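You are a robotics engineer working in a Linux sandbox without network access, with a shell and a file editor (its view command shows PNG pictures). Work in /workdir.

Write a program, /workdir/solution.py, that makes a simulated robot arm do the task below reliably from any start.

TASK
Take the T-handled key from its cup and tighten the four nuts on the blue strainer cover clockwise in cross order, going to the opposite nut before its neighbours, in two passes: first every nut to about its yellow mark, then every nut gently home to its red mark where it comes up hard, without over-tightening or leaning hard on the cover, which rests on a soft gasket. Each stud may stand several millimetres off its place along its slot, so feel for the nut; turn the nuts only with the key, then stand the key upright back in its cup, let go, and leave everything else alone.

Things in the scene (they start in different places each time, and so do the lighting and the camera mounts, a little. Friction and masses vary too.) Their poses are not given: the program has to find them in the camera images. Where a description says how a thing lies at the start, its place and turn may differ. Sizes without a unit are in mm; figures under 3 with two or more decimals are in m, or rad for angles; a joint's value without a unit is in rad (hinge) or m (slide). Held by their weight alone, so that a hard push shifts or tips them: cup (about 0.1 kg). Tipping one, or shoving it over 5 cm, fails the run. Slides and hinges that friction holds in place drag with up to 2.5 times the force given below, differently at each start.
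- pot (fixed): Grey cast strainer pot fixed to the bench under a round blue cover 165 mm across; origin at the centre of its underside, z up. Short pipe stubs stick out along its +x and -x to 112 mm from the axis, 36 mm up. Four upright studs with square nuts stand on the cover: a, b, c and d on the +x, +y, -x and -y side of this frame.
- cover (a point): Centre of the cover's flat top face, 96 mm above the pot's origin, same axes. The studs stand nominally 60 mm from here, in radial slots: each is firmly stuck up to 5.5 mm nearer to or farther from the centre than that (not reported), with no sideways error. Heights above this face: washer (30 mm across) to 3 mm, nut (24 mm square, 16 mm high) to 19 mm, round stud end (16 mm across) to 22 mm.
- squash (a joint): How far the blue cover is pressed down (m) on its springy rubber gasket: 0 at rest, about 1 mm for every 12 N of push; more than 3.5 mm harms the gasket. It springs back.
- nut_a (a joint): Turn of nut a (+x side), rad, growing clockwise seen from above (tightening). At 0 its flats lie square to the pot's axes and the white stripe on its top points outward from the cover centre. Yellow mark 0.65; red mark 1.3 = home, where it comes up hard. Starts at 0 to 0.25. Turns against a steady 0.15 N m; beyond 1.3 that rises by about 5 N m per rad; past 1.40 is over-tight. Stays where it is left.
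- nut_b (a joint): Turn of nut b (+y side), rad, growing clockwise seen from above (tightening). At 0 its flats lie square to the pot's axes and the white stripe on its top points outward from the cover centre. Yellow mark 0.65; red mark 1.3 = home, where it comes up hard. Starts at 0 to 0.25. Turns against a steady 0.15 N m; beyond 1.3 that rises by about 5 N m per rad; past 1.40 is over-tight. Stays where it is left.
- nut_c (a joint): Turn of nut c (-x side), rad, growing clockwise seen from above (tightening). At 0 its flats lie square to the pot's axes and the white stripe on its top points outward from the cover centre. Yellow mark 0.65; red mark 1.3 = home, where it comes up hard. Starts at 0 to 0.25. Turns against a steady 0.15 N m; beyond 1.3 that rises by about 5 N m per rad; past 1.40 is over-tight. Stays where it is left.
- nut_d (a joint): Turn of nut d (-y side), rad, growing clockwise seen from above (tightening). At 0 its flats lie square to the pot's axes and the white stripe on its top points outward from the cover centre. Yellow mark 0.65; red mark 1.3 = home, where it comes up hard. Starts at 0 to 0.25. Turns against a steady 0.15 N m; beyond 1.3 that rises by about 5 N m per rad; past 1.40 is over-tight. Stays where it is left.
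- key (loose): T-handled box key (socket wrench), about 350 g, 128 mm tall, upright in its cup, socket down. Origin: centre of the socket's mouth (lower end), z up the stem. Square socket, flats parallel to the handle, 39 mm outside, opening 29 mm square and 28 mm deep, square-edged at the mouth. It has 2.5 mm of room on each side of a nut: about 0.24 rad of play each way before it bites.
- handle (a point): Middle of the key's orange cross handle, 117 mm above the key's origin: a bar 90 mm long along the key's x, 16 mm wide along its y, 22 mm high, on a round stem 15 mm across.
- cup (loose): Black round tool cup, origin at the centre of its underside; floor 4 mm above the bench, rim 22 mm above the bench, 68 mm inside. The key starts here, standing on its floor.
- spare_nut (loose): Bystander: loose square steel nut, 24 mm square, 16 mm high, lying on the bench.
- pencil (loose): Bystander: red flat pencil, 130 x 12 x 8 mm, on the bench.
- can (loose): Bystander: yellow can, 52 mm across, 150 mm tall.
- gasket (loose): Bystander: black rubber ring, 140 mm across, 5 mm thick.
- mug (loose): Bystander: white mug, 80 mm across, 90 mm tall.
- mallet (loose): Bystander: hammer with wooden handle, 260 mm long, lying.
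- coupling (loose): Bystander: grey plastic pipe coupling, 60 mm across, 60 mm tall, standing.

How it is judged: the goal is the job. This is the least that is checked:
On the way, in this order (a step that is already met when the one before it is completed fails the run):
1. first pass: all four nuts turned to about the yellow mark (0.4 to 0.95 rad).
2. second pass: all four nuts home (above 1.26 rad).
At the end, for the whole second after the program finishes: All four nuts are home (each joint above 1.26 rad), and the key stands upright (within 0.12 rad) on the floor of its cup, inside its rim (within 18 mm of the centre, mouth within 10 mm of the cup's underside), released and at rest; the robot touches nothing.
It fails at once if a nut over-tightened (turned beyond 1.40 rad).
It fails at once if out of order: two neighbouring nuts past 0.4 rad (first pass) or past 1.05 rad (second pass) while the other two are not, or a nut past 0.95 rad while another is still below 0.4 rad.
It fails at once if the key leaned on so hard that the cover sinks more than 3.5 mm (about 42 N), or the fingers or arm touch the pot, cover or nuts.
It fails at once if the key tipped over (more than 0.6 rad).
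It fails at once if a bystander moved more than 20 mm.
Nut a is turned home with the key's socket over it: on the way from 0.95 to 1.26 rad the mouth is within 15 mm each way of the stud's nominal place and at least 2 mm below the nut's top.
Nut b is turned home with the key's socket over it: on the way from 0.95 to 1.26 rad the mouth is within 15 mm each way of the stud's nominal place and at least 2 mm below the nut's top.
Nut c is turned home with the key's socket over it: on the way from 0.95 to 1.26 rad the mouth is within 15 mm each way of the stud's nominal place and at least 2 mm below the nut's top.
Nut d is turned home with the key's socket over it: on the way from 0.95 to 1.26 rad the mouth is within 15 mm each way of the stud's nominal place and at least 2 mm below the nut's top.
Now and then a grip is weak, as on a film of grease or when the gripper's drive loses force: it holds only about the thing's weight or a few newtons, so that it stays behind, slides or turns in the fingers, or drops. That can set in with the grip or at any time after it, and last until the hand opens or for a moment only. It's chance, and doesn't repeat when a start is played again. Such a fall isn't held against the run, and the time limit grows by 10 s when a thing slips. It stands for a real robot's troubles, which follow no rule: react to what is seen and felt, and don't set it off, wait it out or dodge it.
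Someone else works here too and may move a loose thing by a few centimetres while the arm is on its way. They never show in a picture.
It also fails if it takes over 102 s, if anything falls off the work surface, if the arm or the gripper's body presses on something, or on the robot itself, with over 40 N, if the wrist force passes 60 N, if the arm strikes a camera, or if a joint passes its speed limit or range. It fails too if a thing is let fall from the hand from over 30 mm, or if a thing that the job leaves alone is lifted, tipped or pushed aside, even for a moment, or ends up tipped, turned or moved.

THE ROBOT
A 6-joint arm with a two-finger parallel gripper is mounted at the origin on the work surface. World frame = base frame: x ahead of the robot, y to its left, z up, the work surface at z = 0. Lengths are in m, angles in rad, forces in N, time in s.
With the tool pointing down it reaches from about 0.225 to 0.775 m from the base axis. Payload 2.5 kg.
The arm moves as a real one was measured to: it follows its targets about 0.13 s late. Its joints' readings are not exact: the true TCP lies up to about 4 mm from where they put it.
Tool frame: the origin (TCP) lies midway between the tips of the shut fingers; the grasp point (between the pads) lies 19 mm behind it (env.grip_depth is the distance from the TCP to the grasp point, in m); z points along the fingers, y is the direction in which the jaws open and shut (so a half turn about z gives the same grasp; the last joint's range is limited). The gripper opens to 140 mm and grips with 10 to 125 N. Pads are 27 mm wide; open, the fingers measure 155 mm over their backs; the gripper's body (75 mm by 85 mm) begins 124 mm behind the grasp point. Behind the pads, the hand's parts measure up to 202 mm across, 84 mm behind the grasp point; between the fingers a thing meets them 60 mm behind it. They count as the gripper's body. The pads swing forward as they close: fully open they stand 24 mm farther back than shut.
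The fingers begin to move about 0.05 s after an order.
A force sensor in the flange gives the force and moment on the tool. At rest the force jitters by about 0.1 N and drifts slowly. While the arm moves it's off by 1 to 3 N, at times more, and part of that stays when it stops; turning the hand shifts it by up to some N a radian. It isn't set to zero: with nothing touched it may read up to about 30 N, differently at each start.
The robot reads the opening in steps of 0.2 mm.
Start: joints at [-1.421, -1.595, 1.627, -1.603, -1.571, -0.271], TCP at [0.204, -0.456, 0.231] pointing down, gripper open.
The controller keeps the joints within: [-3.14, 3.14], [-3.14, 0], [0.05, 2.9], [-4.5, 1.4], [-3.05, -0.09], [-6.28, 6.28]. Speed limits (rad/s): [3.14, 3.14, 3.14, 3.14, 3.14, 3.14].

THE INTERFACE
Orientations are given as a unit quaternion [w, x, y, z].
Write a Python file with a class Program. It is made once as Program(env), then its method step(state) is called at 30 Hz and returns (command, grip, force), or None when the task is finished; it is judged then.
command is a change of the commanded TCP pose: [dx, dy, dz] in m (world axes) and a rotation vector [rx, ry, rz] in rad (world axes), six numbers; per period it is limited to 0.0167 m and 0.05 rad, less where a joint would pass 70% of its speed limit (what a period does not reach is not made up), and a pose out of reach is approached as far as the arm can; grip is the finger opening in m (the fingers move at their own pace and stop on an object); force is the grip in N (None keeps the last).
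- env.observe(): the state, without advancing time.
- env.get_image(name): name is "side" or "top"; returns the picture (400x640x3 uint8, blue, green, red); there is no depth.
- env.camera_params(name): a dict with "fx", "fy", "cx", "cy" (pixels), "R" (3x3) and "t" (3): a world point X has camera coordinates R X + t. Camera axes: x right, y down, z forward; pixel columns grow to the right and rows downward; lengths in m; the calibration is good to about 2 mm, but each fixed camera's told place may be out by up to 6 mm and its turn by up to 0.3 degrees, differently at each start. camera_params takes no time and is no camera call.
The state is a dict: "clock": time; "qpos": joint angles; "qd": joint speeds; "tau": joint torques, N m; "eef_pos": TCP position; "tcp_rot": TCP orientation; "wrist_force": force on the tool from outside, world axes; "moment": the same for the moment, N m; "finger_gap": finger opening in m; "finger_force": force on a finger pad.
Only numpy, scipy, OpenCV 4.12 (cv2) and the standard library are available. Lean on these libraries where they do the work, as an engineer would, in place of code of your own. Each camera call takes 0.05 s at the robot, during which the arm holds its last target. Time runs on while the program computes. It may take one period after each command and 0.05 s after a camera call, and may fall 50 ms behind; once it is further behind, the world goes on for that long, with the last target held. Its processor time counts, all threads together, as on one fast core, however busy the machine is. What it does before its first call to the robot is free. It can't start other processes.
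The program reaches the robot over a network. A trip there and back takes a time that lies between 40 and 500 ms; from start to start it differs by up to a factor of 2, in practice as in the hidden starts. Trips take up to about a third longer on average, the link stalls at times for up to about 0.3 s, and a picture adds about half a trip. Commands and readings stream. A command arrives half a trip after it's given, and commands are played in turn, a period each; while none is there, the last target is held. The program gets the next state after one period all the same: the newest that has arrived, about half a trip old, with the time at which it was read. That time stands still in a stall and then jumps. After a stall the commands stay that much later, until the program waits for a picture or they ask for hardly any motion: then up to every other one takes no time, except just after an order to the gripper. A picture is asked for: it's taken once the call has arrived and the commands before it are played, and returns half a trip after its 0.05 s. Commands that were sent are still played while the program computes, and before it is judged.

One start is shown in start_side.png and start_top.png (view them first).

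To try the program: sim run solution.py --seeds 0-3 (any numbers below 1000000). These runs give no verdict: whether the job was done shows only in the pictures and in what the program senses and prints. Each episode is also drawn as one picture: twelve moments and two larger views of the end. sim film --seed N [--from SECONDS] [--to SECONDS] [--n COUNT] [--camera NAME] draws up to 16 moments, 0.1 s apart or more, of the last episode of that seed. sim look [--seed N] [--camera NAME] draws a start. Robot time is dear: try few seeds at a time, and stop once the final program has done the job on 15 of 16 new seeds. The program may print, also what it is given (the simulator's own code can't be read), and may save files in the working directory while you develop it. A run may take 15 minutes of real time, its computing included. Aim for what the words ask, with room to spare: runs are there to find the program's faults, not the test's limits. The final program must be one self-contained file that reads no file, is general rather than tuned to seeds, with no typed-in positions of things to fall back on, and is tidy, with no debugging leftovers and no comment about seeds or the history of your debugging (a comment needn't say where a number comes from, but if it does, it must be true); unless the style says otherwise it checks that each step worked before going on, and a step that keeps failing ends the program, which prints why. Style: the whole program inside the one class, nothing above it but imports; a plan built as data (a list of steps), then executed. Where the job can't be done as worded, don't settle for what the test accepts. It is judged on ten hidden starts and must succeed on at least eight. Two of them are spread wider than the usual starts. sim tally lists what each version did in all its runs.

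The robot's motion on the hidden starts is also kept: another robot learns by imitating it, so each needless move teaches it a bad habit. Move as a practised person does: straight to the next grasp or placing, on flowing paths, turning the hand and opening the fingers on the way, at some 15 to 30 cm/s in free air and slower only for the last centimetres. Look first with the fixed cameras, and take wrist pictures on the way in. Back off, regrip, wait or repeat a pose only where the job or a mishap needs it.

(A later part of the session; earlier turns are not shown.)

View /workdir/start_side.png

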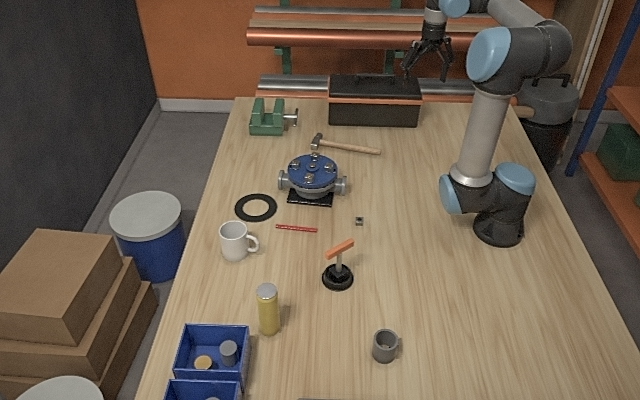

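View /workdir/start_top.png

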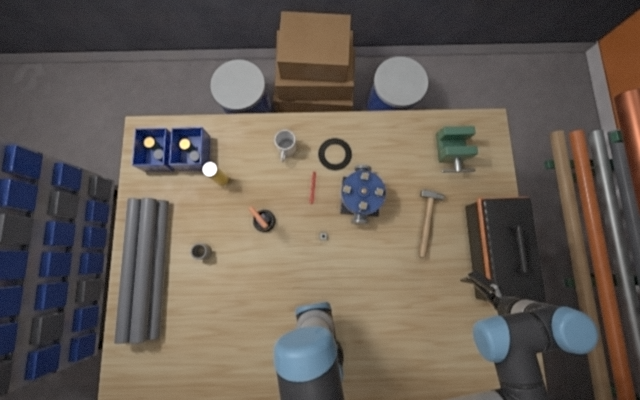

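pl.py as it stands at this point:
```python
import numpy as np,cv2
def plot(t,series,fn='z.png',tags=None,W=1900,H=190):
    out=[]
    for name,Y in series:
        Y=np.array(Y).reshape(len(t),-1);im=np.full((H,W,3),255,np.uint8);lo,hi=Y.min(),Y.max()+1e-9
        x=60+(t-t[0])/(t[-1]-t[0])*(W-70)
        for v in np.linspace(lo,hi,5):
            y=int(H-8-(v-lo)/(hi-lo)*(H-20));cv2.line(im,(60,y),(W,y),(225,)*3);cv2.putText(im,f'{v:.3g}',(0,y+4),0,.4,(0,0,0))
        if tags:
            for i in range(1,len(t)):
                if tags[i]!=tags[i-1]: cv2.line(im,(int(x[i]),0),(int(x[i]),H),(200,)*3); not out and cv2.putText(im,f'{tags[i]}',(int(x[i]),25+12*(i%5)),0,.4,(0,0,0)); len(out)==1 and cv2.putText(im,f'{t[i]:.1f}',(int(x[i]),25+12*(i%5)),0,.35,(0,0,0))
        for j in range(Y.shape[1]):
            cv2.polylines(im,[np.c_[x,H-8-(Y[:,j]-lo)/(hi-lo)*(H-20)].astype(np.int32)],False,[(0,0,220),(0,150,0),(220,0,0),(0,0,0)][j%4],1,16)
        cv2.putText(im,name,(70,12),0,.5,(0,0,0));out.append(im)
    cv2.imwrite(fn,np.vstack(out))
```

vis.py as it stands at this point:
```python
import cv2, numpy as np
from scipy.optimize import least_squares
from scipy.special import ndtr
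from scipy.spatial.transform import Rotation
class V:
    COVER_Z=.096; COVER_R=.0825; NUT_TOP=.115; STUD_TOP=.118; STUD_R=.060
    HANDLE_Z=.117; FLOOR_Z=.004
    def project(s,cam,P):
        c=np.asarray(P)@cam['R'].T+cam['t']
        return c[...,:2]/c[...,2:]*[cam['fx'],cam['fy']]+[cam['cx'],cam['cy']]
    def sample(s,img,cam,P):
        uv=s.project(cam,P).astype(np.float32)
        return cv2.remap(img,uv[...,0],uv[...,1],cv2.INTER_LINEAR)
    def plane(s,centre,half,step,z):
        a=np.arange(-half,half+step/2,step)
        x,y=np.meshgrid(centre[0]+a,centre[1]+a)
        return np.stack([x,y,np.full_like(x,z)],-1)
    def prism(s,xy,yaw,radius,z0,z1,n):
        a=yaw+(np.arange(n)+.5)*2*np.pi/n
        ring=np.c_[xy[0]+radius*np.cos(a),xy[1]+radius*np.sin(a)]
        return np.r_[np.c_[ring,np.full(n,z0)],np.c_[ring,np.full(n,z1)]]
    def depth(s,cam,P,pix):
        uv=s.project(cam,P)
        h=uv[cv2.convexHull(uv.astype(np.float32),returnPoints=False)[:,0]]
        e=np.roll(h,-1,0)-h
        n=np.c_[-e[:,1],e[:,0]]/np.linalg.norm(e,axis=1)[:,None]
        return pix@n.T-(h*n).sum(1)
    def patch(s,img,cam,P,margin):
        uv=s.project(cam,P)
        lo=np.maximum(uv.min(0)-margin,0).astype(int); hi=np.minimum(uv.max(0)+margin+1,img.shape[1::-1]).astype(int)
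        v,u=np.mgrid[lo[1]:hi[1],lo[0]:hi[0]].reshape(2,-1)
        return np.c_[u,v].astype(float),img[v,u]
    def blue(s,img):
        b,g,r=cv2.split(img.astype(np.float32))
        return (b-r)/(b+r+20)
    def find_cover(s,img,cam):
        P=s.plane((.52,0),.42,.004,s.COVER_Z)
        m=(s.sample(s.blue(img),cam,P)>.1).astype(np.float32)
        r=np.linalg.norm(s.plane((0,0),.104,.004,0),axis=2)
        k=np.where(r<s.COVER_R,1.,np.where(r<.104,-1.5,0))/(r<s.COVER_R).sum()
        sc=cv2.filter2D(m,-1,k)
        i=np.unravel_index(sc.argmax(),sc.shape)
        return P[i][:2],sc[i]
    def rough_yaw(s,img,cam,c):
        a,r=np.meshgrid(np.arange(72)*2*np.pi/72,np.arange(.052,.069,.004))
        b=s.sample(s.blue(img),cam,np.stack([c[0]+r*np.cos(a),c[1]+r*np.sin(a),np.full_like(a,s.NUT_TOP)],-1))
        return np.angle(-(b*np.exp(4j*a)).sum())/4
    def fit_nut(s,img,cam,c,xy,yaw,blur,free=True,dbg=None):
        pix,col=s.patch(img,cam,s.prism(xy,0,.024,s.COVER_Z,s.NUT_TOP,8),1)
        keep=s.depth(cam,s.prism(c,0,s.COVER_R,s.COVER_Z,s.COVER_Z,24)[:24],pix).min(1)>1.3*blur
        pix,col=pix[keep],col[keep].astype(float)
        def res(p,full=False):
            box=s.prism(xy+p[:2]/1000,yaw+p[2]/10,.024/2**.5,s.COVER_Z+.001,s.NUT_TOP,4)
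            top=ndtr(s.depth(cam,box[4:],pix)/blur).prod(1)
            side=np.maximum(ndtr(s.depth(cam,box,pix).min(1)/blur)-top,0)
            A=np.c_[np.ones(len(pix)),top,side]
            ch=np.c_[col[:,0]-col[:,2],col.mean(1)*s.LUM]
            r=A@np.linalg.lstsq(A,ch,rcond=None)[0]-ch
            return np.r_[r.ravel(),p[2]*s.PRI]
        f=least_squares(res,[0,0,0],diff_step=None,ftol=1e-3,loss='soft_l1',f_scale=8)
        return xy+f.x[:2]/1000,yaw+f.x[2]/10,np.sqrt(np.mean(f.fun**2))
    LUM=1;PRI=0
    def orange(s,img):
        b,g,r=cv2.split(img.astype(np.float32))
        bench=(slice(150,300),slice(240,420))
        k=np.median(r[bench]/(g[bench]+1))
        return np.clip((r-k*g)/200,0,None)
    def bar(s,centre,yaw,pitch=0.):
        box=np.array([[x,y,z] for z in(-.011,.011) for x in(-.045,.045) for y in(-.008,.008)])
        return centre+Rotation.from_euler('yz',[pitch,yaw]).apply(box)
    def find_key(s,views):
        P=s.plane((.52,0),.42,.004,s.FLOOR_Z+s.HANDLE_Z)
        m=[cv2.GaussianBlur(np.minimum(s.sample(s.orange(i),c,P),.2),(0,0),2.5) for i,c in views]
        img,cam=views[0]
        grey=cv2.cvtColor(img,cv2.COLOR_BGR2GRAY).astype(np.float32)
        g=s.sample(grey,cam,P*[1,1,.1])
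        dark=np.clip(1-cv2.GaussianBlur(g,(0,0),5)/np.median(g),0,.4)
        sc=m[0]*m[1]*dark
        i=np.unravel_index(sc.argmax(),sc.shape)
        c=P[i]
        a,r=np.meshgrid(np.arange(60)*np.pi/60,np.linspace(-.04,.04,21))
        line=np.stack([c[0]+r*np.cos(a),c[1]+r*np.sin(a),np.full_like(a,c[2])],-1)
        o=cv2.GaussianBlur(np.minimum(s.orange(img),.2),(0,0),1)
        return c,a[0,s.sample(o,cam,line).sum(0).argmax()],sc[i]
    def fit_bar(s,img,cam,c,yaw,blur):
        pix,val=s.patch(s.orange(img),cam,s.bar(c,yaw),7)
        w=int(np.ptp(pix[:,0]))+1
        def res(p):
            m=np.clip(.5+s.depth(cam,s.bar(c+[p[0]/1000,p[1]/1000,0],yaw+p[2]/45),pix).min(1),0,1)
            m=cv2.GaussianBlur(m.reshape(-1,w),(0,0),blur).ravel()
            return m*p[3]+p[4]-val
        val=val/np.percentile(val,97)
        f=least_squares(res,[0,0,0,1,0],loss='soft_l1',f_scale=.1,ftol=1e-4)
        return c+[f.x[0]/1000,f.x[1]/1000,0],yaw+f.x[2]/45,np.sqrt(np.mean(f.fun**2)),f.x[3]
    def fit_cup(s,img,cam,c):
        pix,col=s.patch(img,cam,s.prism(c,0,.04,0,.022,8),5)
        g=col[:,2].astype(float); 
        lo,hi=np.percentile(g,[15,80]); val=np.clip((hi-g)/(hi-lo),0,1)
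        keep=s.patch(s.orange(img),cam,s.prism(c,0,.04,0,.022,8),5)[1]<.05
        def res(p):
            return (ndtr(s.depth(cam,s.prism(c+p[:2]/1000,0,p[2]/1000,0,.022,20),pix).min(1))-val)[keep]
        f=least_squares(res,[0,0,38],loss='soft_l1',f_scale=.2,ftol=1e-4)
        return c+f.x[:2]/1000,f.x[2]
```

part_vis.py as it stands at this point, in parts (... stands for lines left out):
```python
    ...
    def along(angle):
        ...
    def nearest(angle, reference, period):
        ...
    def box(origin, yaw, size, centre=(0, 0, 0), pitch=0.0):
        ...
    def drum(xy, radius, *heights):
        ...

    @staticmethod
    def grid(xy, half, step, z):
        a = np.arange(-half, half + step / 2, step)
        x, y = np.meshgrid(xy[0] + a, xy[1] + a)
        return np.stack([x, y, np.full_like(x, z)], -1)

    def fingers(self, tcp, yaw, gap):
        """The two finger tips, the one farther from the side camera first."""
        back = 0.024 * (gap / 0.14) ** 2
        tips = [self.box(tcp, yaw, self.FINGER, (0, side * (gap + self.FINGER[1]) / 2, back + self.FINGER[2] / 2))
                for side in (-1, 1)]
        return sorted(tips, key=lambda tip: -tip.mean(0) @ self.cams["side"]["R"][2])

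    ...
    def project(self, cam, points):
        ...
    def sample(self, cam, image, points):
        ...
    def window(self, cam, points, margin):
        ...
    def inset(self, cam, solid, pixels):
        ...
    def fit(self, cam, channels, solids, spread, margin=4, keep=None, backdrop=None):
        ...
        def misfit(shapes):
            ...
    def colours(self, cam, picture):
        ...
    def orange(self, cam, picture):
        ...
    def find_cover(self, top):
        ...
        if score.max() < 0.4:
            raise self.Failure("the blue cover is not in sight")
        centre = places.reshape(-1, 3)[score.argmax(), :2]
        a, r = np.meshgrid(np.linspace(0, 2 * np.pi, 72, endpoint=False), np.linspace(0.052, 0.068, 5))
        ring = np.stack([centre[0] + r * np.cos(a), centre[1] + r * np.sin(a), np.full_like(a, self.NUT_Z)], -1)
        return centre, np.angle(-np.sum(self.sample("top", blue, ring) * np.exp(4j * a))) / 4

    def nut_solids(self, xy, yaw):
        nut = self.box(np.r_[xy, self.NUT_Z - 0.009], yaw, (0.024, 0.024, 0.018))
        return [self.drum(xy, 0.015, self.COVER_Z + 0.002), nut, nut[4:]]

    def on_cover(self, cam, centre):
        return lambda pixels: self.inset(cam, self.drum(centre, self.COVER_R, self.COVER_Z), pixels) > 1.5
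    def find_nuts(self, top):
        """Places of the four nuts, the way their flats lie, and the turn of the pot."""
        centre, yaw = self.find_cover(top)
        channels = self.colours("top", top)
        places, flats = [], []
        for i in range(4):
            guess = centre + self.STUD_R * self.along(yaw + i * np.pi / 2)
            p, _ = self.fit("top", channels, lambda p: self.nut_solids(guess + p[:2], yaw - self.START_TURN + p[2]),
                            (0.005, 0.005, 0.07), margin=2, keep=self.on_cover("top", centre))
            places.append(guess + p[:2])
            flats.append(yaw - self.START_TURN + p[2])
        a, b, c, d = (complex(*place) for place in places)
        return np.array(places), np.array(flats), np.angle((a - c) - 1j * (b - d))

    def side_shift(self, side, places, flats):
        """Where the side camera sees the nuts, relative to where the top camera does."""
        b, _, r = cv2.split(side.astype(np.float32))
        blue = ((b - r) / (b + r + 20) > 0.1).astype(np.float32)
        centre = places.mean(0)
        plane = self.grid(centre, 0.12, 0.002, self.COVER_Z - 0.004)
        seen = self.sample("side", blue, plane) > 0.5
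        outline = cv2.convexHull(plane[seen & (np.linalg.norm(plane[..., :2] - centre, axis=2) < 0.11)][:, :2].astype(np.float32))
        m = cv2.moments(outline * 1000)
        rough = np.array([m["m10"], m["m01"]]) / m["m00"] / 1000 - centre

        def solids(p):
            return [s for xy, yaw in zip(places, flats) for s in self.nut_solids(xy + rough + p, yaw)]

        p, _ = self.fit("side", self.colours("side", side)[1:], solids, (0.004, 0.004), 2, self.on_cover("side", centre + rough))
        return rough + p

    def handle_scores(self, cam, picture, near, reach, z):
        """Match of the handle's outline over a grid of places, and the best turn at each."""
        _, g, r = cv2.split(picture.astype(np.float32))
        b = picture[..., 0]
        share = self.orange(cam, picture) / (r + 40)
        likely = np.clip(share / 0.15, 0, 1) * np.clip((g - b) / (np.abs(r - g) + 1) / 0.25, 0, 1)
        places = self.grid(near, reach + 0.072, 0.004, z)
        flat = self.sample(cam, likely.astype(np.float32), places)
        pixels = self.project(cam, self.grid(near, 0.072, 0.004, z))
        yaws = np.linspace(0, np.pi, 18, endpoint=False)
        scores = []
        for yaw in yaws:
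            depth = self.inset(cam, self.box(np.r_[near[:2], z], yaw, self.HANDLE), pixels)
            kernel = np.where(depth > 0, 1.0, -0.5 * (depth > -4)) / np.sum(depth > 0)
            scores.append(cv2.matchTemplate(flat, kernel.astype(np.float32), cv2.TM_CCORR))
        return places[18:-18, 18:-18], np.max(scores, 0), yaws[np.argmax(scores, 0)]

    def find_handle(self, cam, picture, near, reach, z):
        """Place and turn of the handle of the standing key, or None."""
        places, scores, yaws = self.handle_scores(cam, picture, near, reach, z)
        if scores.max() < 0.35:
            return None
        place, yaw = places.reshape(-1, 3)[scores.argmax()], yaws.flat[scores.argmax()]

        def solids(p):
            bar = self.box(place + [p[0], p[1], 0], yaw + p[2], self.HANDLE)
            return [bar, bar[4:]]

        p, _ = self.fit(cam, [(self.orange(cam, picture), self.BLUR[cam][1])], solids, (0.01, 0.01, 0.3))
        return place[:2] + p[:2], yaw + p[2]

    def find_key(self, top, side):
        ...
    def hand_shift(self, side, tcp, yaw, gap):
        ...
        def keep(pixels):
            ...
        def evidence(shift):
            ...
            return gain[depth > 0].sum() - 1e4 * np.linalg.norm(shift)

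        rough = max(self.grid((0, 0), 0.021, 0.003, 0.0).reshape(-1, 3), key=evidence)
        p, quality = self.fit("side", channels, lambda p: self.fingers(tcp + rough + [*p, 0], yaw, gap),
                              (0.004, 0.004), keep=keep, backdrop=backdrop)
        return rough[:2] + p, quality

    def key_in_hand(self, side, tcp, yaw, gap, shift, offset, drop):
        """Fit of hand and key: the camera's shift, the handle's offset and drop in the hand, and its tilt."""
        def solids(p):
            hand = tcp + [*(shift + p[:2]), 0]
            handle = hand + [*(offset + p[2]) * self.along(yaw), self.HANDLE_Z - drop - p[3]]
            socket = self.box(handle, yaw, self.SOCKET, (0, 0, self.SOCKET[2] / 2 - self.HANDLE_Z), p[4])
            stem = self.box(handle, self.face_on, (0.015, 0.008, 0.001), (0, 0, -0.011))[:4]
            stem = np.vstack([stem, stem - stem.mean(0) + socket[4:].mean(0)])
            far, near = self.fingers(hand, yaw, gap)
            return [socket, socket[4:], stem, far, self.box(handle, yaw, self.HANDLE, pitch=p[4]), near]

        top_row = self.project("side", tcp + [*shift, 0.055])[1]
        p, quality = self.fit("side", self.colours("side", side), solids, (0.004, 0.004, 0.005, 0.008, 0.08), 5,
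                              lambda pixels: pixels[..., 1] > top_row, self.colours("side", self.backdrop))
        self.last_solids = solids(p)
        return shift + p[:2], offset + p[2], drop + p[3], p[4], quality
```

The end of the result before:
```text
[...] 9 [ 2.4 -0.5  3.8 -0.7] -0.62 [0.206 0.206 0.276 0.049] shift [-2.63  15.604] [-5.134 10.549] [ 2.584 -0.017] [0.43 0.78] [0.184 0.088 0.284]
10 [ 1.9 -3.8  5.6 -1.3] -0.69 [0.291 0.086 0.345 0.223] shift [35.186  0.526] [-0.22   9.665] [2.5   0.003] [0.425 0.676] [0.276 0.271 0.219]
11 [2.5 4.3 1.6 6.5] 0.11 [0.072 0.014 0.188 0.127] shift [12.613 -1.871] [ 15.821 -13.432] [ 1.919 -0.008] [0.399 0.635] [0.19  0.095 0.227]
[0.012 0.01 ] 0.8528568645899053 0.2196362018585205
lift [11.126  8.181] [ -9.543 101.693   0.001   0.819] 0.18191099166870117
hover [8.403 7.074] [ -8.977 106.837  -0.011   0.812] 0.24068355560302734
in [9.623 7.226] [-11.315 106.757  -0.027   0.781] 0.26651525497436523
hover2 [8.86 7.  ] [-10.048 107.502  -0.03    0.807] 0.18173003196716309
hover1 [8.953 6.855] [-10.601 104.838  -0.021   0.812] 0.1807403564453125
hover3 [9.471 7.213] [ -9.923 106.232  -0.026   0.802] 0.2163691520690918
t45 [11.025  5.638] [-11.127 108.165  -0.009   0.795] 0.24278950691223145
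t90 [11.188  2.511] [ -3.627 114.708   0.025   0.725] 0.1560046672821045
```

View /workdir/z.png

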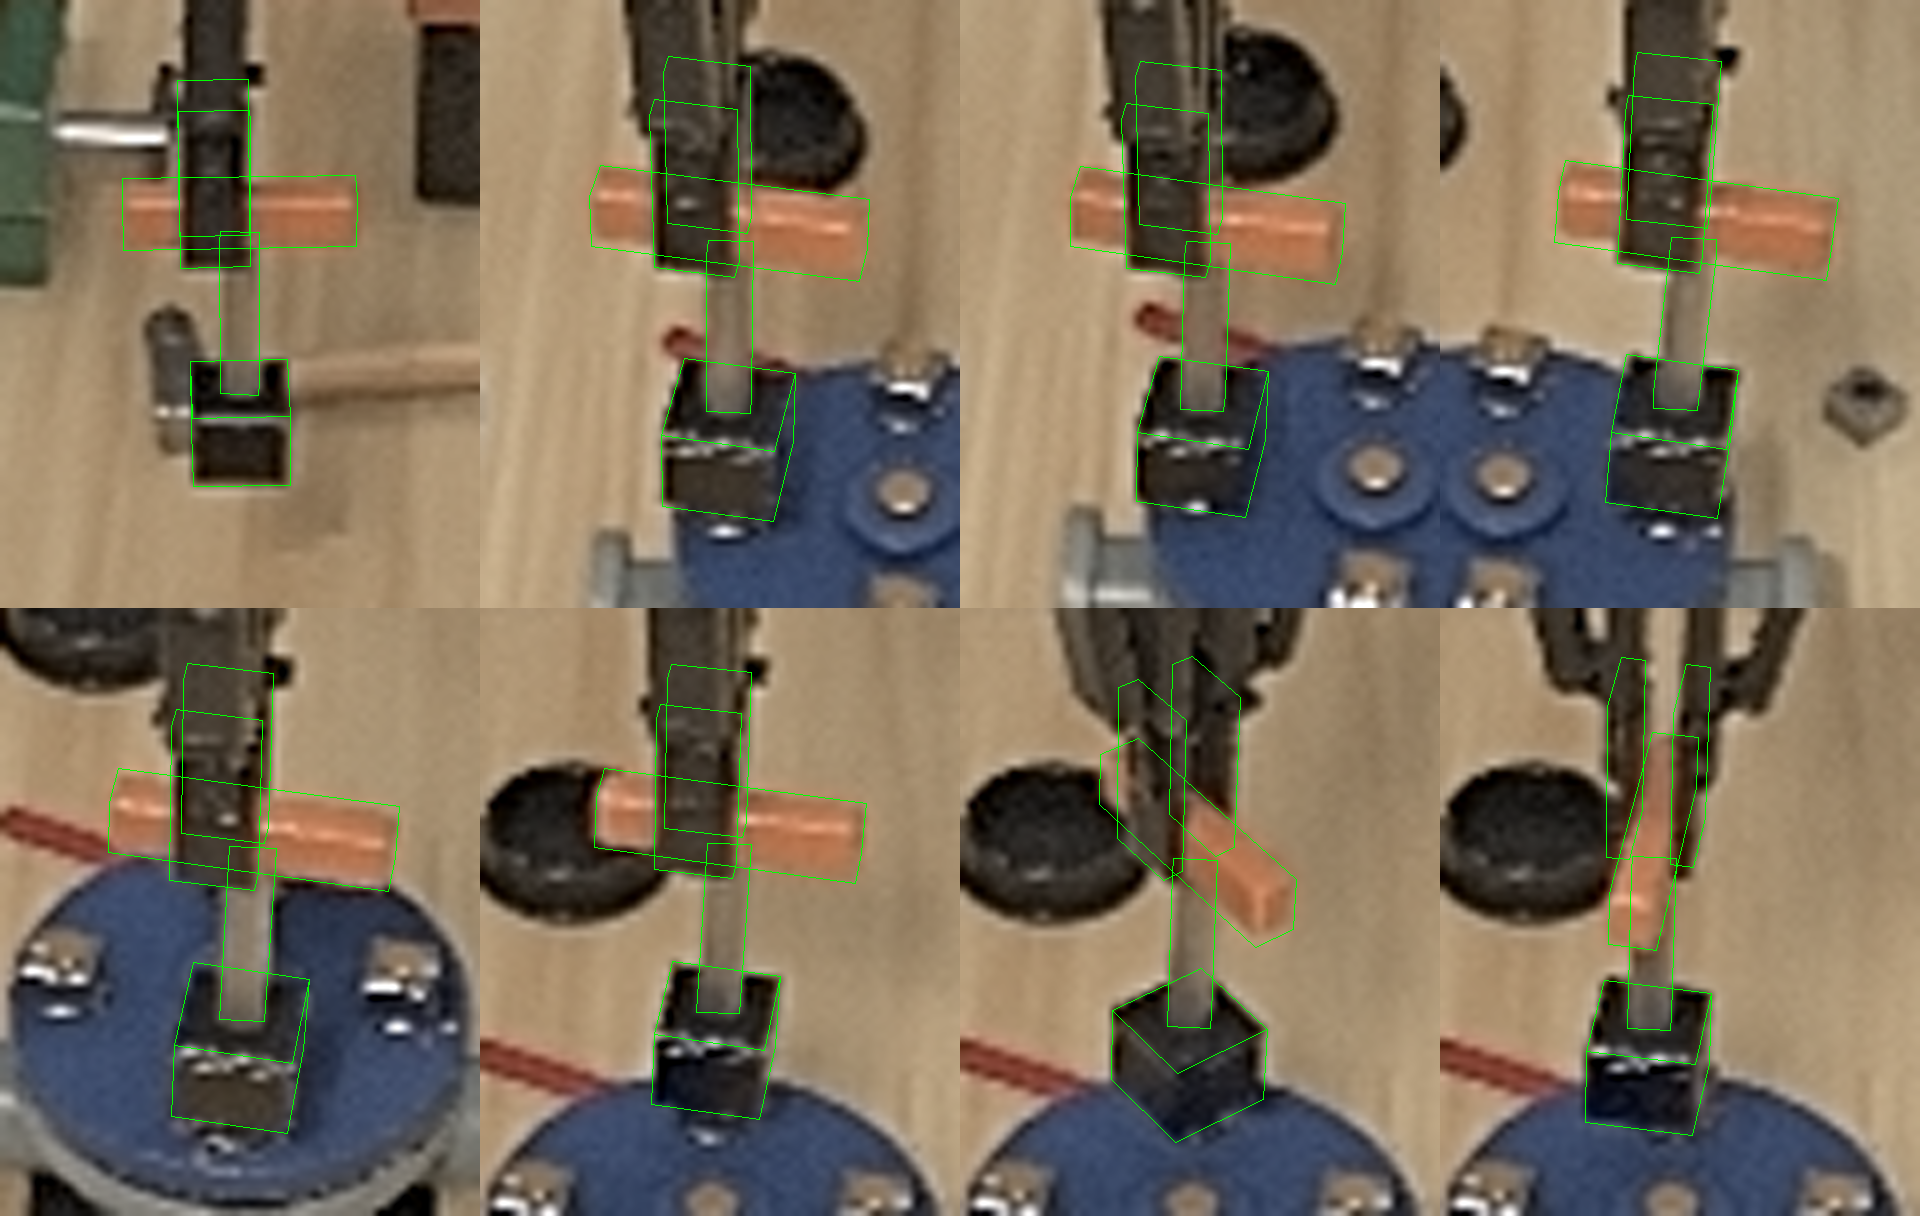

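```bash
cd /workdir; python3 - <<'E'
s=open('part_vis.py').read()
a=s.index("    def find_cover");b=s.index("    def nut_solids")
s=s[:a]+'''    def blue(self, picture):
        b, _, r = cv2.split(picture.astype(np.float32))
        return (b - r) / (b + r + 20)

    def find_cover(self, cam, picture, near, reach):
        """Rough centre of the cover: a blue disc of the right size."""
        places = self.grid(near, reach + 0.1, 0.004, self.COVER_Z)
        radius = np.linalg.norm(self.grid((0, 0), 0.1, 0.004, 0.0), axis=2)
        disc = radius < self.COVER_R
        kernel = np.where(disc, 1.0, -1.0 * (radius < 0.1)) / disc.sum()
        seen = self.sample(cam, self.blue(picture), places) > 0.1
        score = cv2.matchTemplate(seen.astype(np.float32), kernel.astype(np.float32), cv2.TM_CCORR)
        if score.max() < 0.4:
            raise self.Failure(f"the {cam} camera does not see the blue cover")
        return places[25:-25, 25:-25].reshape(-1, 3)[score.argmax(), :2]

'''+s[b:]
s=s.replace('''        centre, yaw = self.find_cover(top)
''','''        centre = self.find_cover("top", top, self.WORK_CENTRE, self.WORK_HALF)
        a, r = np.meshgrid(np.linspace(0, 2 * np.pi, 72, endpoint=False), np.linspace(0.052, 0.068, 5))
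        ring = np.stack([centre[0] + r * np.cos(a), centre[1] + r * np.sin(a), np.full_like(a, self.NUT_Z)], -1)
        yaw = np.angle(-np.sum(self.sample("top", self.blue(top), ring) * np.exp(4j * a))) / 4
''')
a=s.index("        b, _, r = cv2.split(side.astype");b=s.index("\n        def solids(p):\n            return [s for")
s=s[:a]+'''        axis = (places[0] - places[2]) / np.linalg.norm(places[0] - places[2])
        centre = (places[0] + places[2]) / 2
        centre += axis * (axis @ ((places[1] + places[3]) / 2 - centre))
        rough = self.find_cover("side", side, centre, 0.032) - centre
'''+s[b:]
s=s.replace("-0.5 * (depth > -4)","-0.3 * (depth > -4)")
a=s.index("    def key_in_hand")
s=s[:a]+'''    def key_in_hand(self, side, tcp, yaw, tilt, offset, drop):
        """Fit of the fingers and the key in them.

        Returns the mouth's place as the side camera sees it, its offset and drop from the fingertips,
        the key's lean in the plane of its handle, and the share of the picture explained.
        """
        def frames(p):
            hand = tcp + [*(self.shift + p[:2]), 0]
            handle = hand + [*(offset + p[2]) * self.along(yaw), self.HANDLE_Z - drop - p[3]]
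            return hand, handle, self.box(handle, yaw, self.SOCKET, (0, 0, self.SOCKET[2] / 2 - self.HANDLE_Z), p[4])

        def solids(p):
            hand, handle, socket = frames(p)
            neck = self.box(handle, 0.0, (0.015, 0.008, 0.001), (0, 0, -0.011))[:4]
            stem = np.vstack([neck, neck - neck.mean(0) + socket[4:].mean(0)])
            far, near = self.fingers(hand, yaw, self.HANDLE[1] - 0.002, tilt)
            return [socket, socket[4:], stem, far, self.box(handle, yaw, self.HANDLE, pitch=p[4]), near]

        top_row = self.project("side", tcp + [*self.shift, 0.055])[1]
        p, quality = self.fit("side", self.colours("side", side), solids, (0.004, 0.004, 0.005, 0.008, 0.08), 5,
                              lambda pixels: pixels[..., 1] > top_row, self.colours("side", self.backdrop))
        hand, _, socket = frames(p)
        mouth = socket[:4].mean(0)
        return mouth, (mouth - hand)[:2] @ self.along(yaw), (hand - mouth)[2], p[4], quality

    def find_cup(self, side, near):
        """Where the side camera sees the empty cup, or None. The pot may hide part of it."""
        def clear(pixels):
            pot = self.drum(self.nut_places().mean(0) + self.shift, self.COVER_R + 0.008, 0.03, self.COVER_Z)
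            return self.inset("side", pot, pixels) < -1

        def cup(xy):
            return self.drum(xy, self.CUP_R, 0.0, self.RIM_Z)

        red = side[..., 2].astype(np.float32)
        area, pixels = self.window("side", self.drum(near, 0.13, 0.0, self.RIM_Z), 0)
        wood = np.percentile(red[area][clear(pixels)], 70)
        dark = np.clip((0.6 - red / wood) * 6, -1, 1)
        dark[area] *= clear(pixels)
        places = self.grid(near, 0.12, 0.002, self.RIM_Z / 2)
        depth = self.inset("side", cup(near), self.project("side", self.grid(near, 0.06, 0.002, self.RIM_Z / 2)))
        kernel = np.where(depth > 0, 1.0, -1.0 * (depth > -3)) / np.sum(depth > 0)
        score = cv2.matchTemplate(self.sample("side", dark, places), kernel.astype(np.float32), cv2.TM_CCORR)
        if score.max() < 0.25:
            return None
        rough = places[30:-30, 30:-30].reshape(-1, 3)[score.argmax(), :2]
        p, _ = self.fit("side", [(red, 0.6)], lambda p: [cup(rough + p)], (0.004, 0.004), 3, clear)
        return rough + p
'''
s=s.replace("def fingers(self, tcp, yaw, gap):","def fingers(self, tcp, yaw, gap, tilt=0.0):").replace("""        tips = [self.box(tcp, yaw, self.FINGER, (0, side * (gap + self.FINGER[1]) / 2, back + self.FINGER[2] / 2))
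                for side in (-1, 1)]""","""        tips = [self.box(tcp, yaw, self.FINGER, (0, side * (gap + self.FINGER[1]) / 2, back + self.FINGER[2] / 2), tilt)
                for side in (-1, 1)]""")
open('part_vis.py','w').write(s)
E
cat > part_head.py <<'E'
import cv2
import numpy as np
from scipy.optimize import least_squares
from scipy.spatial.transform import Rotation


class Program:
    """Tightens the four nuts of the strainer cover with the T-handled key, crosswise, in two passes.

    The cameras find the key and the nuts; touch refines their places. Each step of the plan is a
    generator that edits the commanded pose and yields once per control period.
    """

    class Failure(Exception):
        """A step did not work."""

    class Slip(Failure):
        """The key has moved in the fingers or left them."""

    # The things, in m and rad.
    COVER_Z, COVER_R, WASHER_Z, NUT_Z, STUD_Z, STUD_R = 0.096, 0.0825, 0.099, 0.115, 0.118, 0.060
    FLOOR_Z, RIM_Z, CUP_R = 0.004, 0.022, 0.040
    HANDLE_Z, HANDLE, SOCKET = 0.117, (0.090, 0.016, 0.022), (0.039, 0.039, 0.034)
    STUD_ROOM = 0.0065                      # between a centred stud and the socket's wall
    START_TURN, YELLOW, HOME, PLAY = 0.125, 0.65, 1.30, 0.24

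    # The robot and its cameras.
    DT = 1 / 30
    WORK_CENTRE, WORK_HALF = np.array([0.52, 0.0]), 0.40    # the part of the bench that is searched
    FINGER = (0.027, 0.012, 0.065)
    FLANGE = 0.245                          # from the force sensor to the fingertips
    BLUR = {"top": (0.9, 1.5), "side": (0.5, 1.2)}          # of brightness and of colour, in pixels

    # How the job is done.
    OPEN, GRIP_FORCE = 0.055, 100.0
    BITE = 0.028                            # fingertips below the middle of the handle
    SEAT_Z, HOVER_Z, CARRY_Z = 0.104, 0.125, 0.145          # heights of the socket's mouth
    SIDE_STIFFNESS = 4000.0                 # of arm and grip at the mouth, N/m
    TRIES = 4

    def __init__(self, env):
        self.env = env
        self.cams = {name: env.camera_params(name) for name in ("top", "side")}
        self.state = env.observe()
        self.pose = self.measured(0.0)      # commanded x, y, z, turn about the vertical, tilt about the jaws' axis
        self.grip = self.state["finger_gap"]
        self.holding = False
        self.script = self.execute(self.make_plan())

    def make_plan(self):
        cross = (0, 2, 1, 3)
        return ([(self.survey,), (self.take_key,)]
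                + [(self.tighten, nut, self.YELLOW) for nut in cross]
                + [(self.tighten, nut, self.HOME) for nut in cross]
                + [(self.return_key,)])

    def execute(self, plan):
        for action, *arguments in plan:
            try:
                yield from action(*arguments)
            except self.Failure as failure:
                print(f"stopped at {action.__name__}{tuple(arguments)}: {failure}")
                return
        print("done: four nuts home, key back in its cup")

    def step(self, state):
        self.state = state
        before = self.pose.copy()
        if next(self.script, "finished") == "finished":
            return None
        turn = Rotation.from_euler("yz", self.pose[:2:-1]) * Rotation.from_euler("yz", before[:2:-1]).inv()
        return np.r_[self.pose[:3] - before[:3], turn.as_rotvec()], self.grip, self.GRIP_FORCE

E
cat > part_ctl.py <<'E'
    # ------------------------------------------------------------------ sensing

    def measured(self, near_yaw=None):
        """The hand's pose as read, in the form of self.pose."""
        x = Rotation.from_quat(self.state["tcp_rot"], scalar_first=True).apply([1, 0, 0])
        yaw = self.nearest(np.arctan2(x[1], x[0]), self.pose[3] if near_yaw is None else near_yaw, 2 * np.pi)
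        return np.r_[self.state["eef_pos"], yaw, -np.arcsin(x[2])]

    def wrench(self):
        """Sideways force at the mouth (from the moment, which is far steadier), upward force, and twist."""
        mx, my, mz = self.state["moment"]
        lever = self.FLANGE + self.drop
        return np.array([-my / lever, mx / lever, self.state["wrist_force"][2], mz])

    def look(self, cam):
        picture = self.env.get_image(cam)
        self.state = self.env.observe()
        return picture

    def nut_places(self):
        return self.belief[:8].reshape(4, 2)

    def over(self, xy, z, yaw):
        """The hand's pose that puts the mouth at xy and z with the key upright."""
        return np.r_[xy - self.belief[8] * self.along(yaw), z + self.drop, yaw, self.tilt]

    def over_nut(self, nut, z, turn):
        return self.over(self.nut_places()[nut], z, self.zero_yaw - turn)

    def learn(self, rows, values, sigma):
        """Kalman update of the belief: the four nuts' places and the mouth's offset along the handle."""
        gain = self.doubt @ rows.T @ np.linalg.inv(rows @ self.doubt @ rows.T + np.diag(np.square(sigma)))
        self.belief = self.belief + gain @ (values - rows @ self.belief)
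        self.doubt = self.doubt - gain @ rows @ self.doubt

    def learn_centre(self, nut, hand_xy, yaw, sigma):
        """The socket is centred on this nut when the hand is at hand_xy."""
        rows = np.c_[np.eye(8)[2 * nut:2 * nut + 2], -self.along(yaw)]
        self.learn(rows, hand_xy, np.broadcast_to(sigma, 2))

    # ------------------------------------------------------------------ motion

    def tick(self):
        yield

    def pause(self, seconds):
        for _ in range(round(seconds / self.DT)):
            yield from self.tick()

    def glide(self, *poses, speed=0.28, blend=0.45):
        """One flowing move through the poses: each leg sets in while the one before is fading out."""
        start = self.pose.copy()
        legs = np.diff([start, *poses], axis=0)
        length, angle = np.linalg.norm(legs[:, :3], axis=1), np.linalg.norm(legs[:, 3:], axis=1)
        times = np.max([np.pi / 2 * length / speed, np.pi / 2 * angle / 1.3, 2.0 * np.sqrt(length), 0.9 * np.sqrt(angle),
                        np.full(len(legs), 0.1)], 0)
        begins = np.r_[0, np.cumsum(times[:-1] - blend * np.minimum(times[:-1], times[1:]))]
        for t in np.arange(self.DT, begins[-1] + times[-1] + self.DT, self.DT):
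            self.pose = start + (1 - np.cos(np.pi * np.clip((t - begins) / times, 0, 1))) / 2 @ legs
            yield from self.tick()

    def settle(self):
        """Waits for the arm to catch up with its target; returns the wrench read there."""
        for _ in range(30):
            lag = self.measured() - self.pose
            if np.linalg.norm(lag[:3]) < 0.0012 and abs(lag[3]) < 0.01:
                break
            yield from self.tick()
        readings = []
        for _ in range(3):
            yield from self.tick()
            readings.append(self.wrench())
        return np.mean(readings, 0)

    def lower(self, z, zero, lead=0.0035):
        """Lowers the mouth to z, never far ahead of the arm. Returns the height at which it met something, or None."""
        goal = z + self.drop
        for _ in range(240):
            now, push = self.measured()[2], self.wrench()[2] - zero[2]
            if push > 4:
                self.pose[2] = now - 0.0005
                return now + push / 11000 - self.drop
            if now < goal + 0.002:
                return None
            self.pose[2] = min(self.pose[2], max(goal, now - lead, self.pose[2] - 8 * lead * self.DT))
            yield from self.tick()
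        raise self.Failure("the arm does not follow downwards")

    # ------------------------------------------------------------------ steps

    def survey(self):
        top, self.backdrop = self.look("top"), self.look("side")
        places, flats, self.pot_yaw = self.find_nuts(top)
        self.turns = np.clip((self.pot_yaw - flats + self.START_TURN - 0.03) / 2, 0.06, 0.19)
        self.side_places = places + self.side_shift(self.backdrop, places, flats)
        self.belief = np.r_[places.ravel(), 0.0]
        self.doubt = np.diag([0.0008 ** 2] * 8 + [0.002 ** 2])
        self.doubt[:8, :8] += np.kron(np.ones((4, 4)), 0.006 ** 2 * np.eye(2))
        near = self.find_key(top, self.backdrop)
        self.key_top = self.find_handle("top", top, near, 0.012, self.FLOOR_Z + self.HANDLE_Z)
        self.key_side = self.find_handle("side", self.backdrop, near, 0.032, self.FLOOR_Z + self.HANDLE_Z)
        if self.key_top is None or self.key_side is None:
            raise self.Failure("the key is not in sight")
        self.sighted = False
        yield

    def take_key(self):
        xy, yaw = self.key_top
        yaw = self.nearest(yaw, self.pose[3], np.pi)
        handle_z = self.FLOOR_Z + self.HANDLE_Z
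        self.grip, self.drop, self.tilt = self.OPEN, self.HANDLE_Z - self.BITE, 0.0
        yield from self.glide(np.r_[xy, self.pose[2], yaw, 0], np.r_[xy, handle_z + 0.06, yaw, 0], blend=0.95)
        yield from self.pause(0.1)
        side = self.look("side")
        self.shift, quality = self.hand_shift(side, self.pose[:3], yaw, self.OPEN)
        seen = self.find_handle("side", side, self.key_side[0], 0.06, handle_z)
        self.note('hand', self.shift, quality, 'top', xy, 'side', self.key_side, seen)
        if np.linalg.norm(seen[0] - self.key_side[0]) > 0.004:
            yaw = self.nearest(seen[1], yaw, np.pi)
        xy = seen[0] - self.shift
        self.cup = xy
        self.cup_shift = self.shift
        yield from self.glide(np.r_[xy, handle_z + 0.035, yaw, 0], np.r_[xy, handle_z - self.BITE, yaw, 0], speed=0.2, blend=0.9)
        yield from self.pause(0.1)
        self.grip = 0.0
        for _ in range(45):
            yield from self.tick()
            if self.state["finger_force"] > 0.6 * self.GRIP_FORCE:
                break
        yield from self.pause(0.1)
        self.zero_yaw = self.nearest(self.pot_yaw, 0.4, np.pi / 2)
        self.zero_yaw = self.nearest(self.zero_yaw, yaw + 0.6, np.pi)

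    def raised(self, z):
        return np.r_[self.pose[:2], max(z + self.drop, self.pose[2]), self.pose[3:]]

    def sight(self, nut):
        side = self.look("side")
        tcp, yaw = self.pose[:3], self.pose[3]
        mouth, offset, drop, lean, quality = self.key_in_hand(side, tcp, yaw, self.pose[4], self.belief[8], self.drop)
        cam = self.cams["side"]
        ray = mouth + cam["R"].T @ cam["t"]
        self.note('sight', offset * 1000, (drop - self.drop) * 1000, lean, quality)
        mouth = mouth + ray * (tcp[2] - self.drop - mouth[2]) / ray[2]
        self.learn(np.eye(9)[8:], [offset], [0.001])
        self.learn_centre(nut, tcp[:2] + self.side_places[nut] - mouth[:2], yaw, (0.001, 0.002))
        self.sighted = True

    def tighten(self, nut, mark):
        turn = self.turns[nut]
        self.note('tighten', nut, mark, turn)
        eased = self.pose + [0, 0, 0, 0.15 * (self.pose[2] - self.drop > self.COVER_Z), 0]
        up = self.raised(self.CARRY_Z); up[3] = eased[3]
        yield from self.glide(eased, up, self.over_nut(nut, self.CARRY_Z, turn), self.over_nut(nut, self.HOVER_Z, turn))
        if not self.sighted:
            yield from self.pause(0.1)
            self.sight(nut)
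            yield from self.glide(self.over_nut(nut, self.HOVER_Z, turn))
        zero = yield from self.settle()
        yield from self.seat(nut, turn, zero, 0.0035 if mark == self.YELLOW else 0.0045)
        yield from self.wind(nut, mark, zero)

    def seat(self, nut, turn, zero, lead):
        for attempt in range(4):
            self.note('lower', self.pose[:2] * 1000)
            met = yield from self.lower(self.SEAT_Z, zero, lead)
            self.note('met', met)
            if met is None:
                return
            yield from self.feel(nut, met, zero)
        raise self.Failure("the socket does not go over the nut")

    def feel(self, nut, met, zero):
        """With the stud's end inside the mouth, touches it with two walls and centres the socket on it."""
        self.note('feel')
        centre = self.pose.copy()
        centre[2] = met + self.drop + 0.0012
        yield from self.glide(centre)
        for quarter in (0, 1):
            way = self.along(centre[3] + quarter * np.pi / 2)
            zero = yield from self.settle()
            while (self.wrench() - zero)[:2] @ way > -0.8:
                if (self.measured() - centre)[:2] @ way > 2.2 * self.STUD_ROOM:
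                    raise self.Failure("no wall")
                if (self.pose - self.measured())[:2] @ way < 0.003:
                    self.pose[:2] += way * 0.012 * self.DT
                yield from self.tick()
            wall = (self.measured() - centre)[:2] @ way + (self.wrench() - zero)[:2] @ way / self.SIDE_STIFFNESS
            self.note('wall', way, (wall - self.STUD_ROOM) * 1000)
            centre[:2] += way * (wall - self.STUD_ROOM)
            yield from self.glide(centre)
        self.learn_centre(nut, centre[:2], centre[3], 0.0003)

    def wind(self, nut, mark, zero):
        self.note('wind')
        start = self.zero_yaw - self.pose[3]
        goal = mark + self.PLAY - (0.12 if mark == self.HOME else 0.0)
        count = round((goal - start) * np.pi / 2 / 1.0 / self.DT)
        for i in range(1, count + 1):
            self.pose = self.over_nut(nut, self.SEAT_Z, start + (goal - start) * (1 - np.cos(np.pi * i / count)) / 2)
            yield from self.tick()
        yield from self.settle()
        load = self.wrench() - zero
        self.note('load', load)
        if mark == self.HOME:
            while (self.wrench() - zero)[3] < load[3] + 0.1 and goal < 1.64:
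                if self.measured()[3] - self.pose[3] < 0.03:
                    goal += 0.09 * self.DT
                self.pose = self.over_nut(nut, self.SEAT_Z, goal)
                yield from self.tick()
            yield from self.settle()
            self.note('home', goal, self.wrench() - zero)
        self.turns[nut] = mark

    def return_key(self):
        self.note('return')
        eased = self.pose + [0, 0, 0, 0.15, 0]
        up = self.raised(self.CARRY_Z); up[3] = eased[3]
        yaw = eased[3]
        yield from self.glide(eased, up, self.over(self.cup, self.CARRY_Z, yaw), self.over(self.cup, 0.085, yaw))
        seen = self.find_cup(self.look("side"), self.cup + self.cup_shift)
        self.note('cup', (seen - self.cup_shift - self.cup) * 1000)
        yield from self.glide(self.over(self.cup, 0.03, yaw))
        zero = yield from self.settle()
        met = yield from self.lower(self.FLOOR_Z - 0.008, zero, 0.004)
        self.note('floor', met)
        self.grip = self.OPEN
        yield from self.pause(0.4)
        yield from self.glide(self.pose + [0, 0, 0.08, 0, 0])
        yield from self.settle()
E
cat > dev_tail.py <<'E'


import pickle
np.set_printoptions(precision=3,suppress=True,linewidth=200)
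Base=Program
class Program(Base):
    def __init__(s,env):
        s.log=[];s.pics=[];s.tag='';super().__init__(env)
    def note(s,*a):
        s.tag=a[0];print(f"{s.state['clock']:.1f}",*[round(float(x),4) if isinstance(x,(float,np.floating)) else x for x in a])
    def look(s,cam):
        im=super().look(cam);s.pics.append((cam,im,s.state,s.pose.copy(),s.tag));return im
    def step(s,st):
        try: r=super().step(st)
        except Exception:
            import traceback;print(traceback.format_exc());r=None
        s.log.append(dict(st,cmd=s.pose.copy(),tag=s.tag,grip=s.grip))
        if r is None:
            name='logs/%d.pkl'%(abs(s.cams['top']['t'][0])*1e7%1e5);print(name)
            pickle.dump((s.log,s.pics,s.cams,{k:v for k,v in s.__dict__.items() if isinstance(v,(float,np.ndarray,np.floating))}),open(name,'wb'))
        return r
E
cat > build.sh <<'E'
(cat part_head.py part_ctl.py; echo; cat part_vis.py) > full.py; cat full.py dev_tail.py > dev.py
E
cat > a2.py <<'E'
from pl import *
import pickle,sys
L,P,cam,V=pickle.load(open(f'logs/{sys.argv[1]}.pkl','rb'))
F0,M0=L[0]['wrist_force'],L[0]['moment']
if len(sys.argv)>2: L=[l for l in L if float(sys.argv[2])<l['clock']<float(sys.argv[3])]
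g=lambda k:np.array([l[k] for l in L]);t=g('clock');tags=[l['tag'] for l in L]
F=g('wrist_force')-F0;M=g('moment')-M0
plot(t,[('z',np.c_[g('eef_pos')[:,2],g('cmd')[:,2]].clip(.18,.26)),('err',(g('eef_pos')-g('cmd')[:,:3]).clip(-.004,.004)*1000),('yaw',g('cmd')[:,3]),('F',F),('M/L',np.c_[-M[:,1],M[:,0]]/.334),('Mz',M[:,2]),('gap',g('finger_gap').clip(0.008,.02)*1000),('ff',g('finger_force'))],tags=tags,H=160)
E
mkdir -p logs; sh build.sh; sim run dev.py --seeds 0-1
```

```text
seed 0: ran (80.56 s, 0.38 s of it while the program computed)
  peaks (forces smoothed over 0.04 s; joint_speed as a share of its limit): {'wrist_N': 16.46, 'joint_speed': 0.53}
  printed:
    3.4 hand [-0.001 -0.   ] 0.7067 top [ 0.48  -0.139] side (array([ 0.473, -0.131]), np.float64(0.48884085565528324)) (array([ 0.473, -0.13 ]), np.float64(0.4950802960807358))
    4.6 tighten 0 0.65 0.1223
    6.5 sight 2.1141 12.7538 0.0088 0.7038
    6.9 lower [526.365  18.119]
    7.7 met 0.1149
    7.7 feel
    9.0 wall [-0.582 -0.813] 1.6263
    10.2 wall [ 0.813 -0.582] -2.8761
    10.5 lower [523.079  18.469]
    11.3 met None
    11.3 wind
    12.8 load [12.819 -2.611 -2.721  0.207]
    12.8 tighten 2 0.65 0.065
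    14.6 lower [416.521  75.866]
    16.1 met None
    16.1 wind
    18.4 load [15.512 -6.615 -2.664  0.252]
    18.4 tighten 1 0.65 0.19
    20.0 lower [497.147  98.945]
    21.5 met None
    21.5 wind
    23.7 load [12.913 -5.861 -1.815  0.241]
    23.7 tighten 3 0.65 0.06
    25.6 lower [441.734  -0.901]
    26.7 met 0.1137
    26.7 feel
    28.0 wall [-0.53  -0.848] -0.1989
    29.4 wall [ 0.848 -0.53 ] -3.5216
    29.6 lower [438.853   1.134]
    29.8 met 0.1141
    29.8 feel
    31.1 wall [-0.53  -0.848] -0.0694
    33.2 wall [ 0.848 -0.53 ] 5.2172
    33.4 lower [443.314  -1.572]
    34.2 met None
    34.2 wind
    36.6 load [17.435 -6.644 -0.58   0.275]
    36.6 tighten 0 1.3 0.65
    38.1 lower [523.868  17.832]
    39.3 met None
    39.3 wind
    41.6 load [15.934 -7.609 -2.297  0.187]
    44.5 home 1.579 [ 15.101 -10.051  -1.489   0.387]
    44.5 tighten 2 1.3 0.65
    46.4 lower [416.817  75.491]
    47.1 met 0.1146
    47.1 feel
    48.1 wall [-0.912 -0.41 ] -1.962
    49.9 wall [ 0.41  -0.912] 4.1677
    50.1 lower [420.315  72.494]
    50.9 met None
    50.9 wind
    52.4 load [ 9.613 -2.964 -1.991  0.211]
    54.5 home 1.585 [11.204 -4.146 -1.546  0.433]
    54.5 tighten 1 1.3 0.65
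    56.3 lower [498.774  97.303]
    57.5 met None
    57.5 wind
    59.8 load [11.502 -5.916 -1.461  0.212]
    62.8 home 1.585 [13.072 -7.095 -1.379  0.466]
    62.8 tighten 3 1.3 0.65
    64.6 lower [442.368  -1.669]
    65.4 met 0.1145
    65.4 feel
    66.4 wall [-0.912 -0.41 ] -3.0057
    68.1 wall [ 0.41  -0.912] 3.239
    68.3 lower [446.438  -3.392]
    69.0 met None
    69.0 wind
    71.3 load [14.614  6.987 -1.673  0.196]
    74.3 home 1.594 [17.592  6.831 -2.319  0.462]
    74.3 return
    76.1 cup [2.031 1.989]
    77.6 floor 0.0216
    done: four nuts home, key back in its cup
    logs/73745.pkl
seed 1: ran (76.43 s, 0.37 s of it while the program computed)
  peaks (forces smoothed over 0.04 s; joint_speed as a share of its limit): {'wrist_N': 20.84, 'joint_speed': 0.53}
  printed:
    5.7 hand [-0.001 -0.011] 0.5221 top [0.612 0.298] side (array([0.614, 0.291]), np.float64(1.5373119832298792)) (array([0.614, 0.291]), np.float64(1.5369561761381794))
    7.0 tighten 0 0.65 0.1395
    11.2 sight 15.6379 7.9672 -0.016 0.8522
    11.9 lower [ 496.796 -283.496]
    12.7 met 0.1153
    12.7 feel
    13.8 wall [0.996 0.093] -2.0989
    14.9 wall [-0.093  0.996] -3.4043
    15.1 lower [ 495.021 -287.08 ]
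    16.0 met None
    16.0 wind
    18.2 load [0.399 7.664 1.292 0.343]
    18.2 tighten 2 0.65 0.1405
    19.9 lower [ 381.582 -313.897]
    21.3 met None
    21.3 wind
    23.6 load [0.399 9.031 2.475 0.447]
    23.6 tighten 1 0.65 0.1394
    25.2 lower [ 423.869 -243.807]
    26.7 met None
    26.7 wind
    28.3 load [2.298 3.623 1.304 0.391]
    28.3 tighten 3 0.65 0.1247
    30.0 lower [ 451.286 -361.113]
    31.4 met None
    31.4 wind
    32.9 load [2.597 6.716 1.994 0.364]
    32.9 tighten 0 1.3 0.65
    34.4 lower [ 496.199 -280.721]
    35.5 met None
    35.5 wind
    37.9 load [ 4.345 11.548  0.702  0.398]
    41.4 home 1.612 [ 5.903 12.085  0.965  0.715]
    41.4 tighten 2 1.3 0.65
    43.3 lower [ 382.611 -307.638]
    44.6 met None
    44.6 wind
    46.9 load [ 4.274 13.13   1.612  0.486]
    50.1 home 1.615 [ 5.925 13.659  1.581  0.765]
    50.1 tighten 1 1.3 0.65
    52.1 lower [ 424.897 -237.534]
    53.3 met None
    53.3 wind
    55.6 load [6.558 7.578 0.664 0.459]
    58.8 home 1.615 [8.225 8.182 1.044 0.737]
    58.8 tighten 3 1.3 0.65
    60.8 lower [ 452.295 -354.656]
    62.0 met None
    62.0 wind
    64.3 load [ 6.537 10.535  1.088  0.433]
    67.5 home 1.606 [ 8.096 11.187  1.062  0.675]
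    67.5 return
    72.2 cup [2.657 0.097]
    73.6 floor 0.023
    done: four nuts home, key back in its cup
    logs/12656.pkl
seed 0 drawn, picture: /workdir/pics/film_15_0.png
seed 1 drawn, picture: /workdir/pics/film_15_1.png
2 run
```

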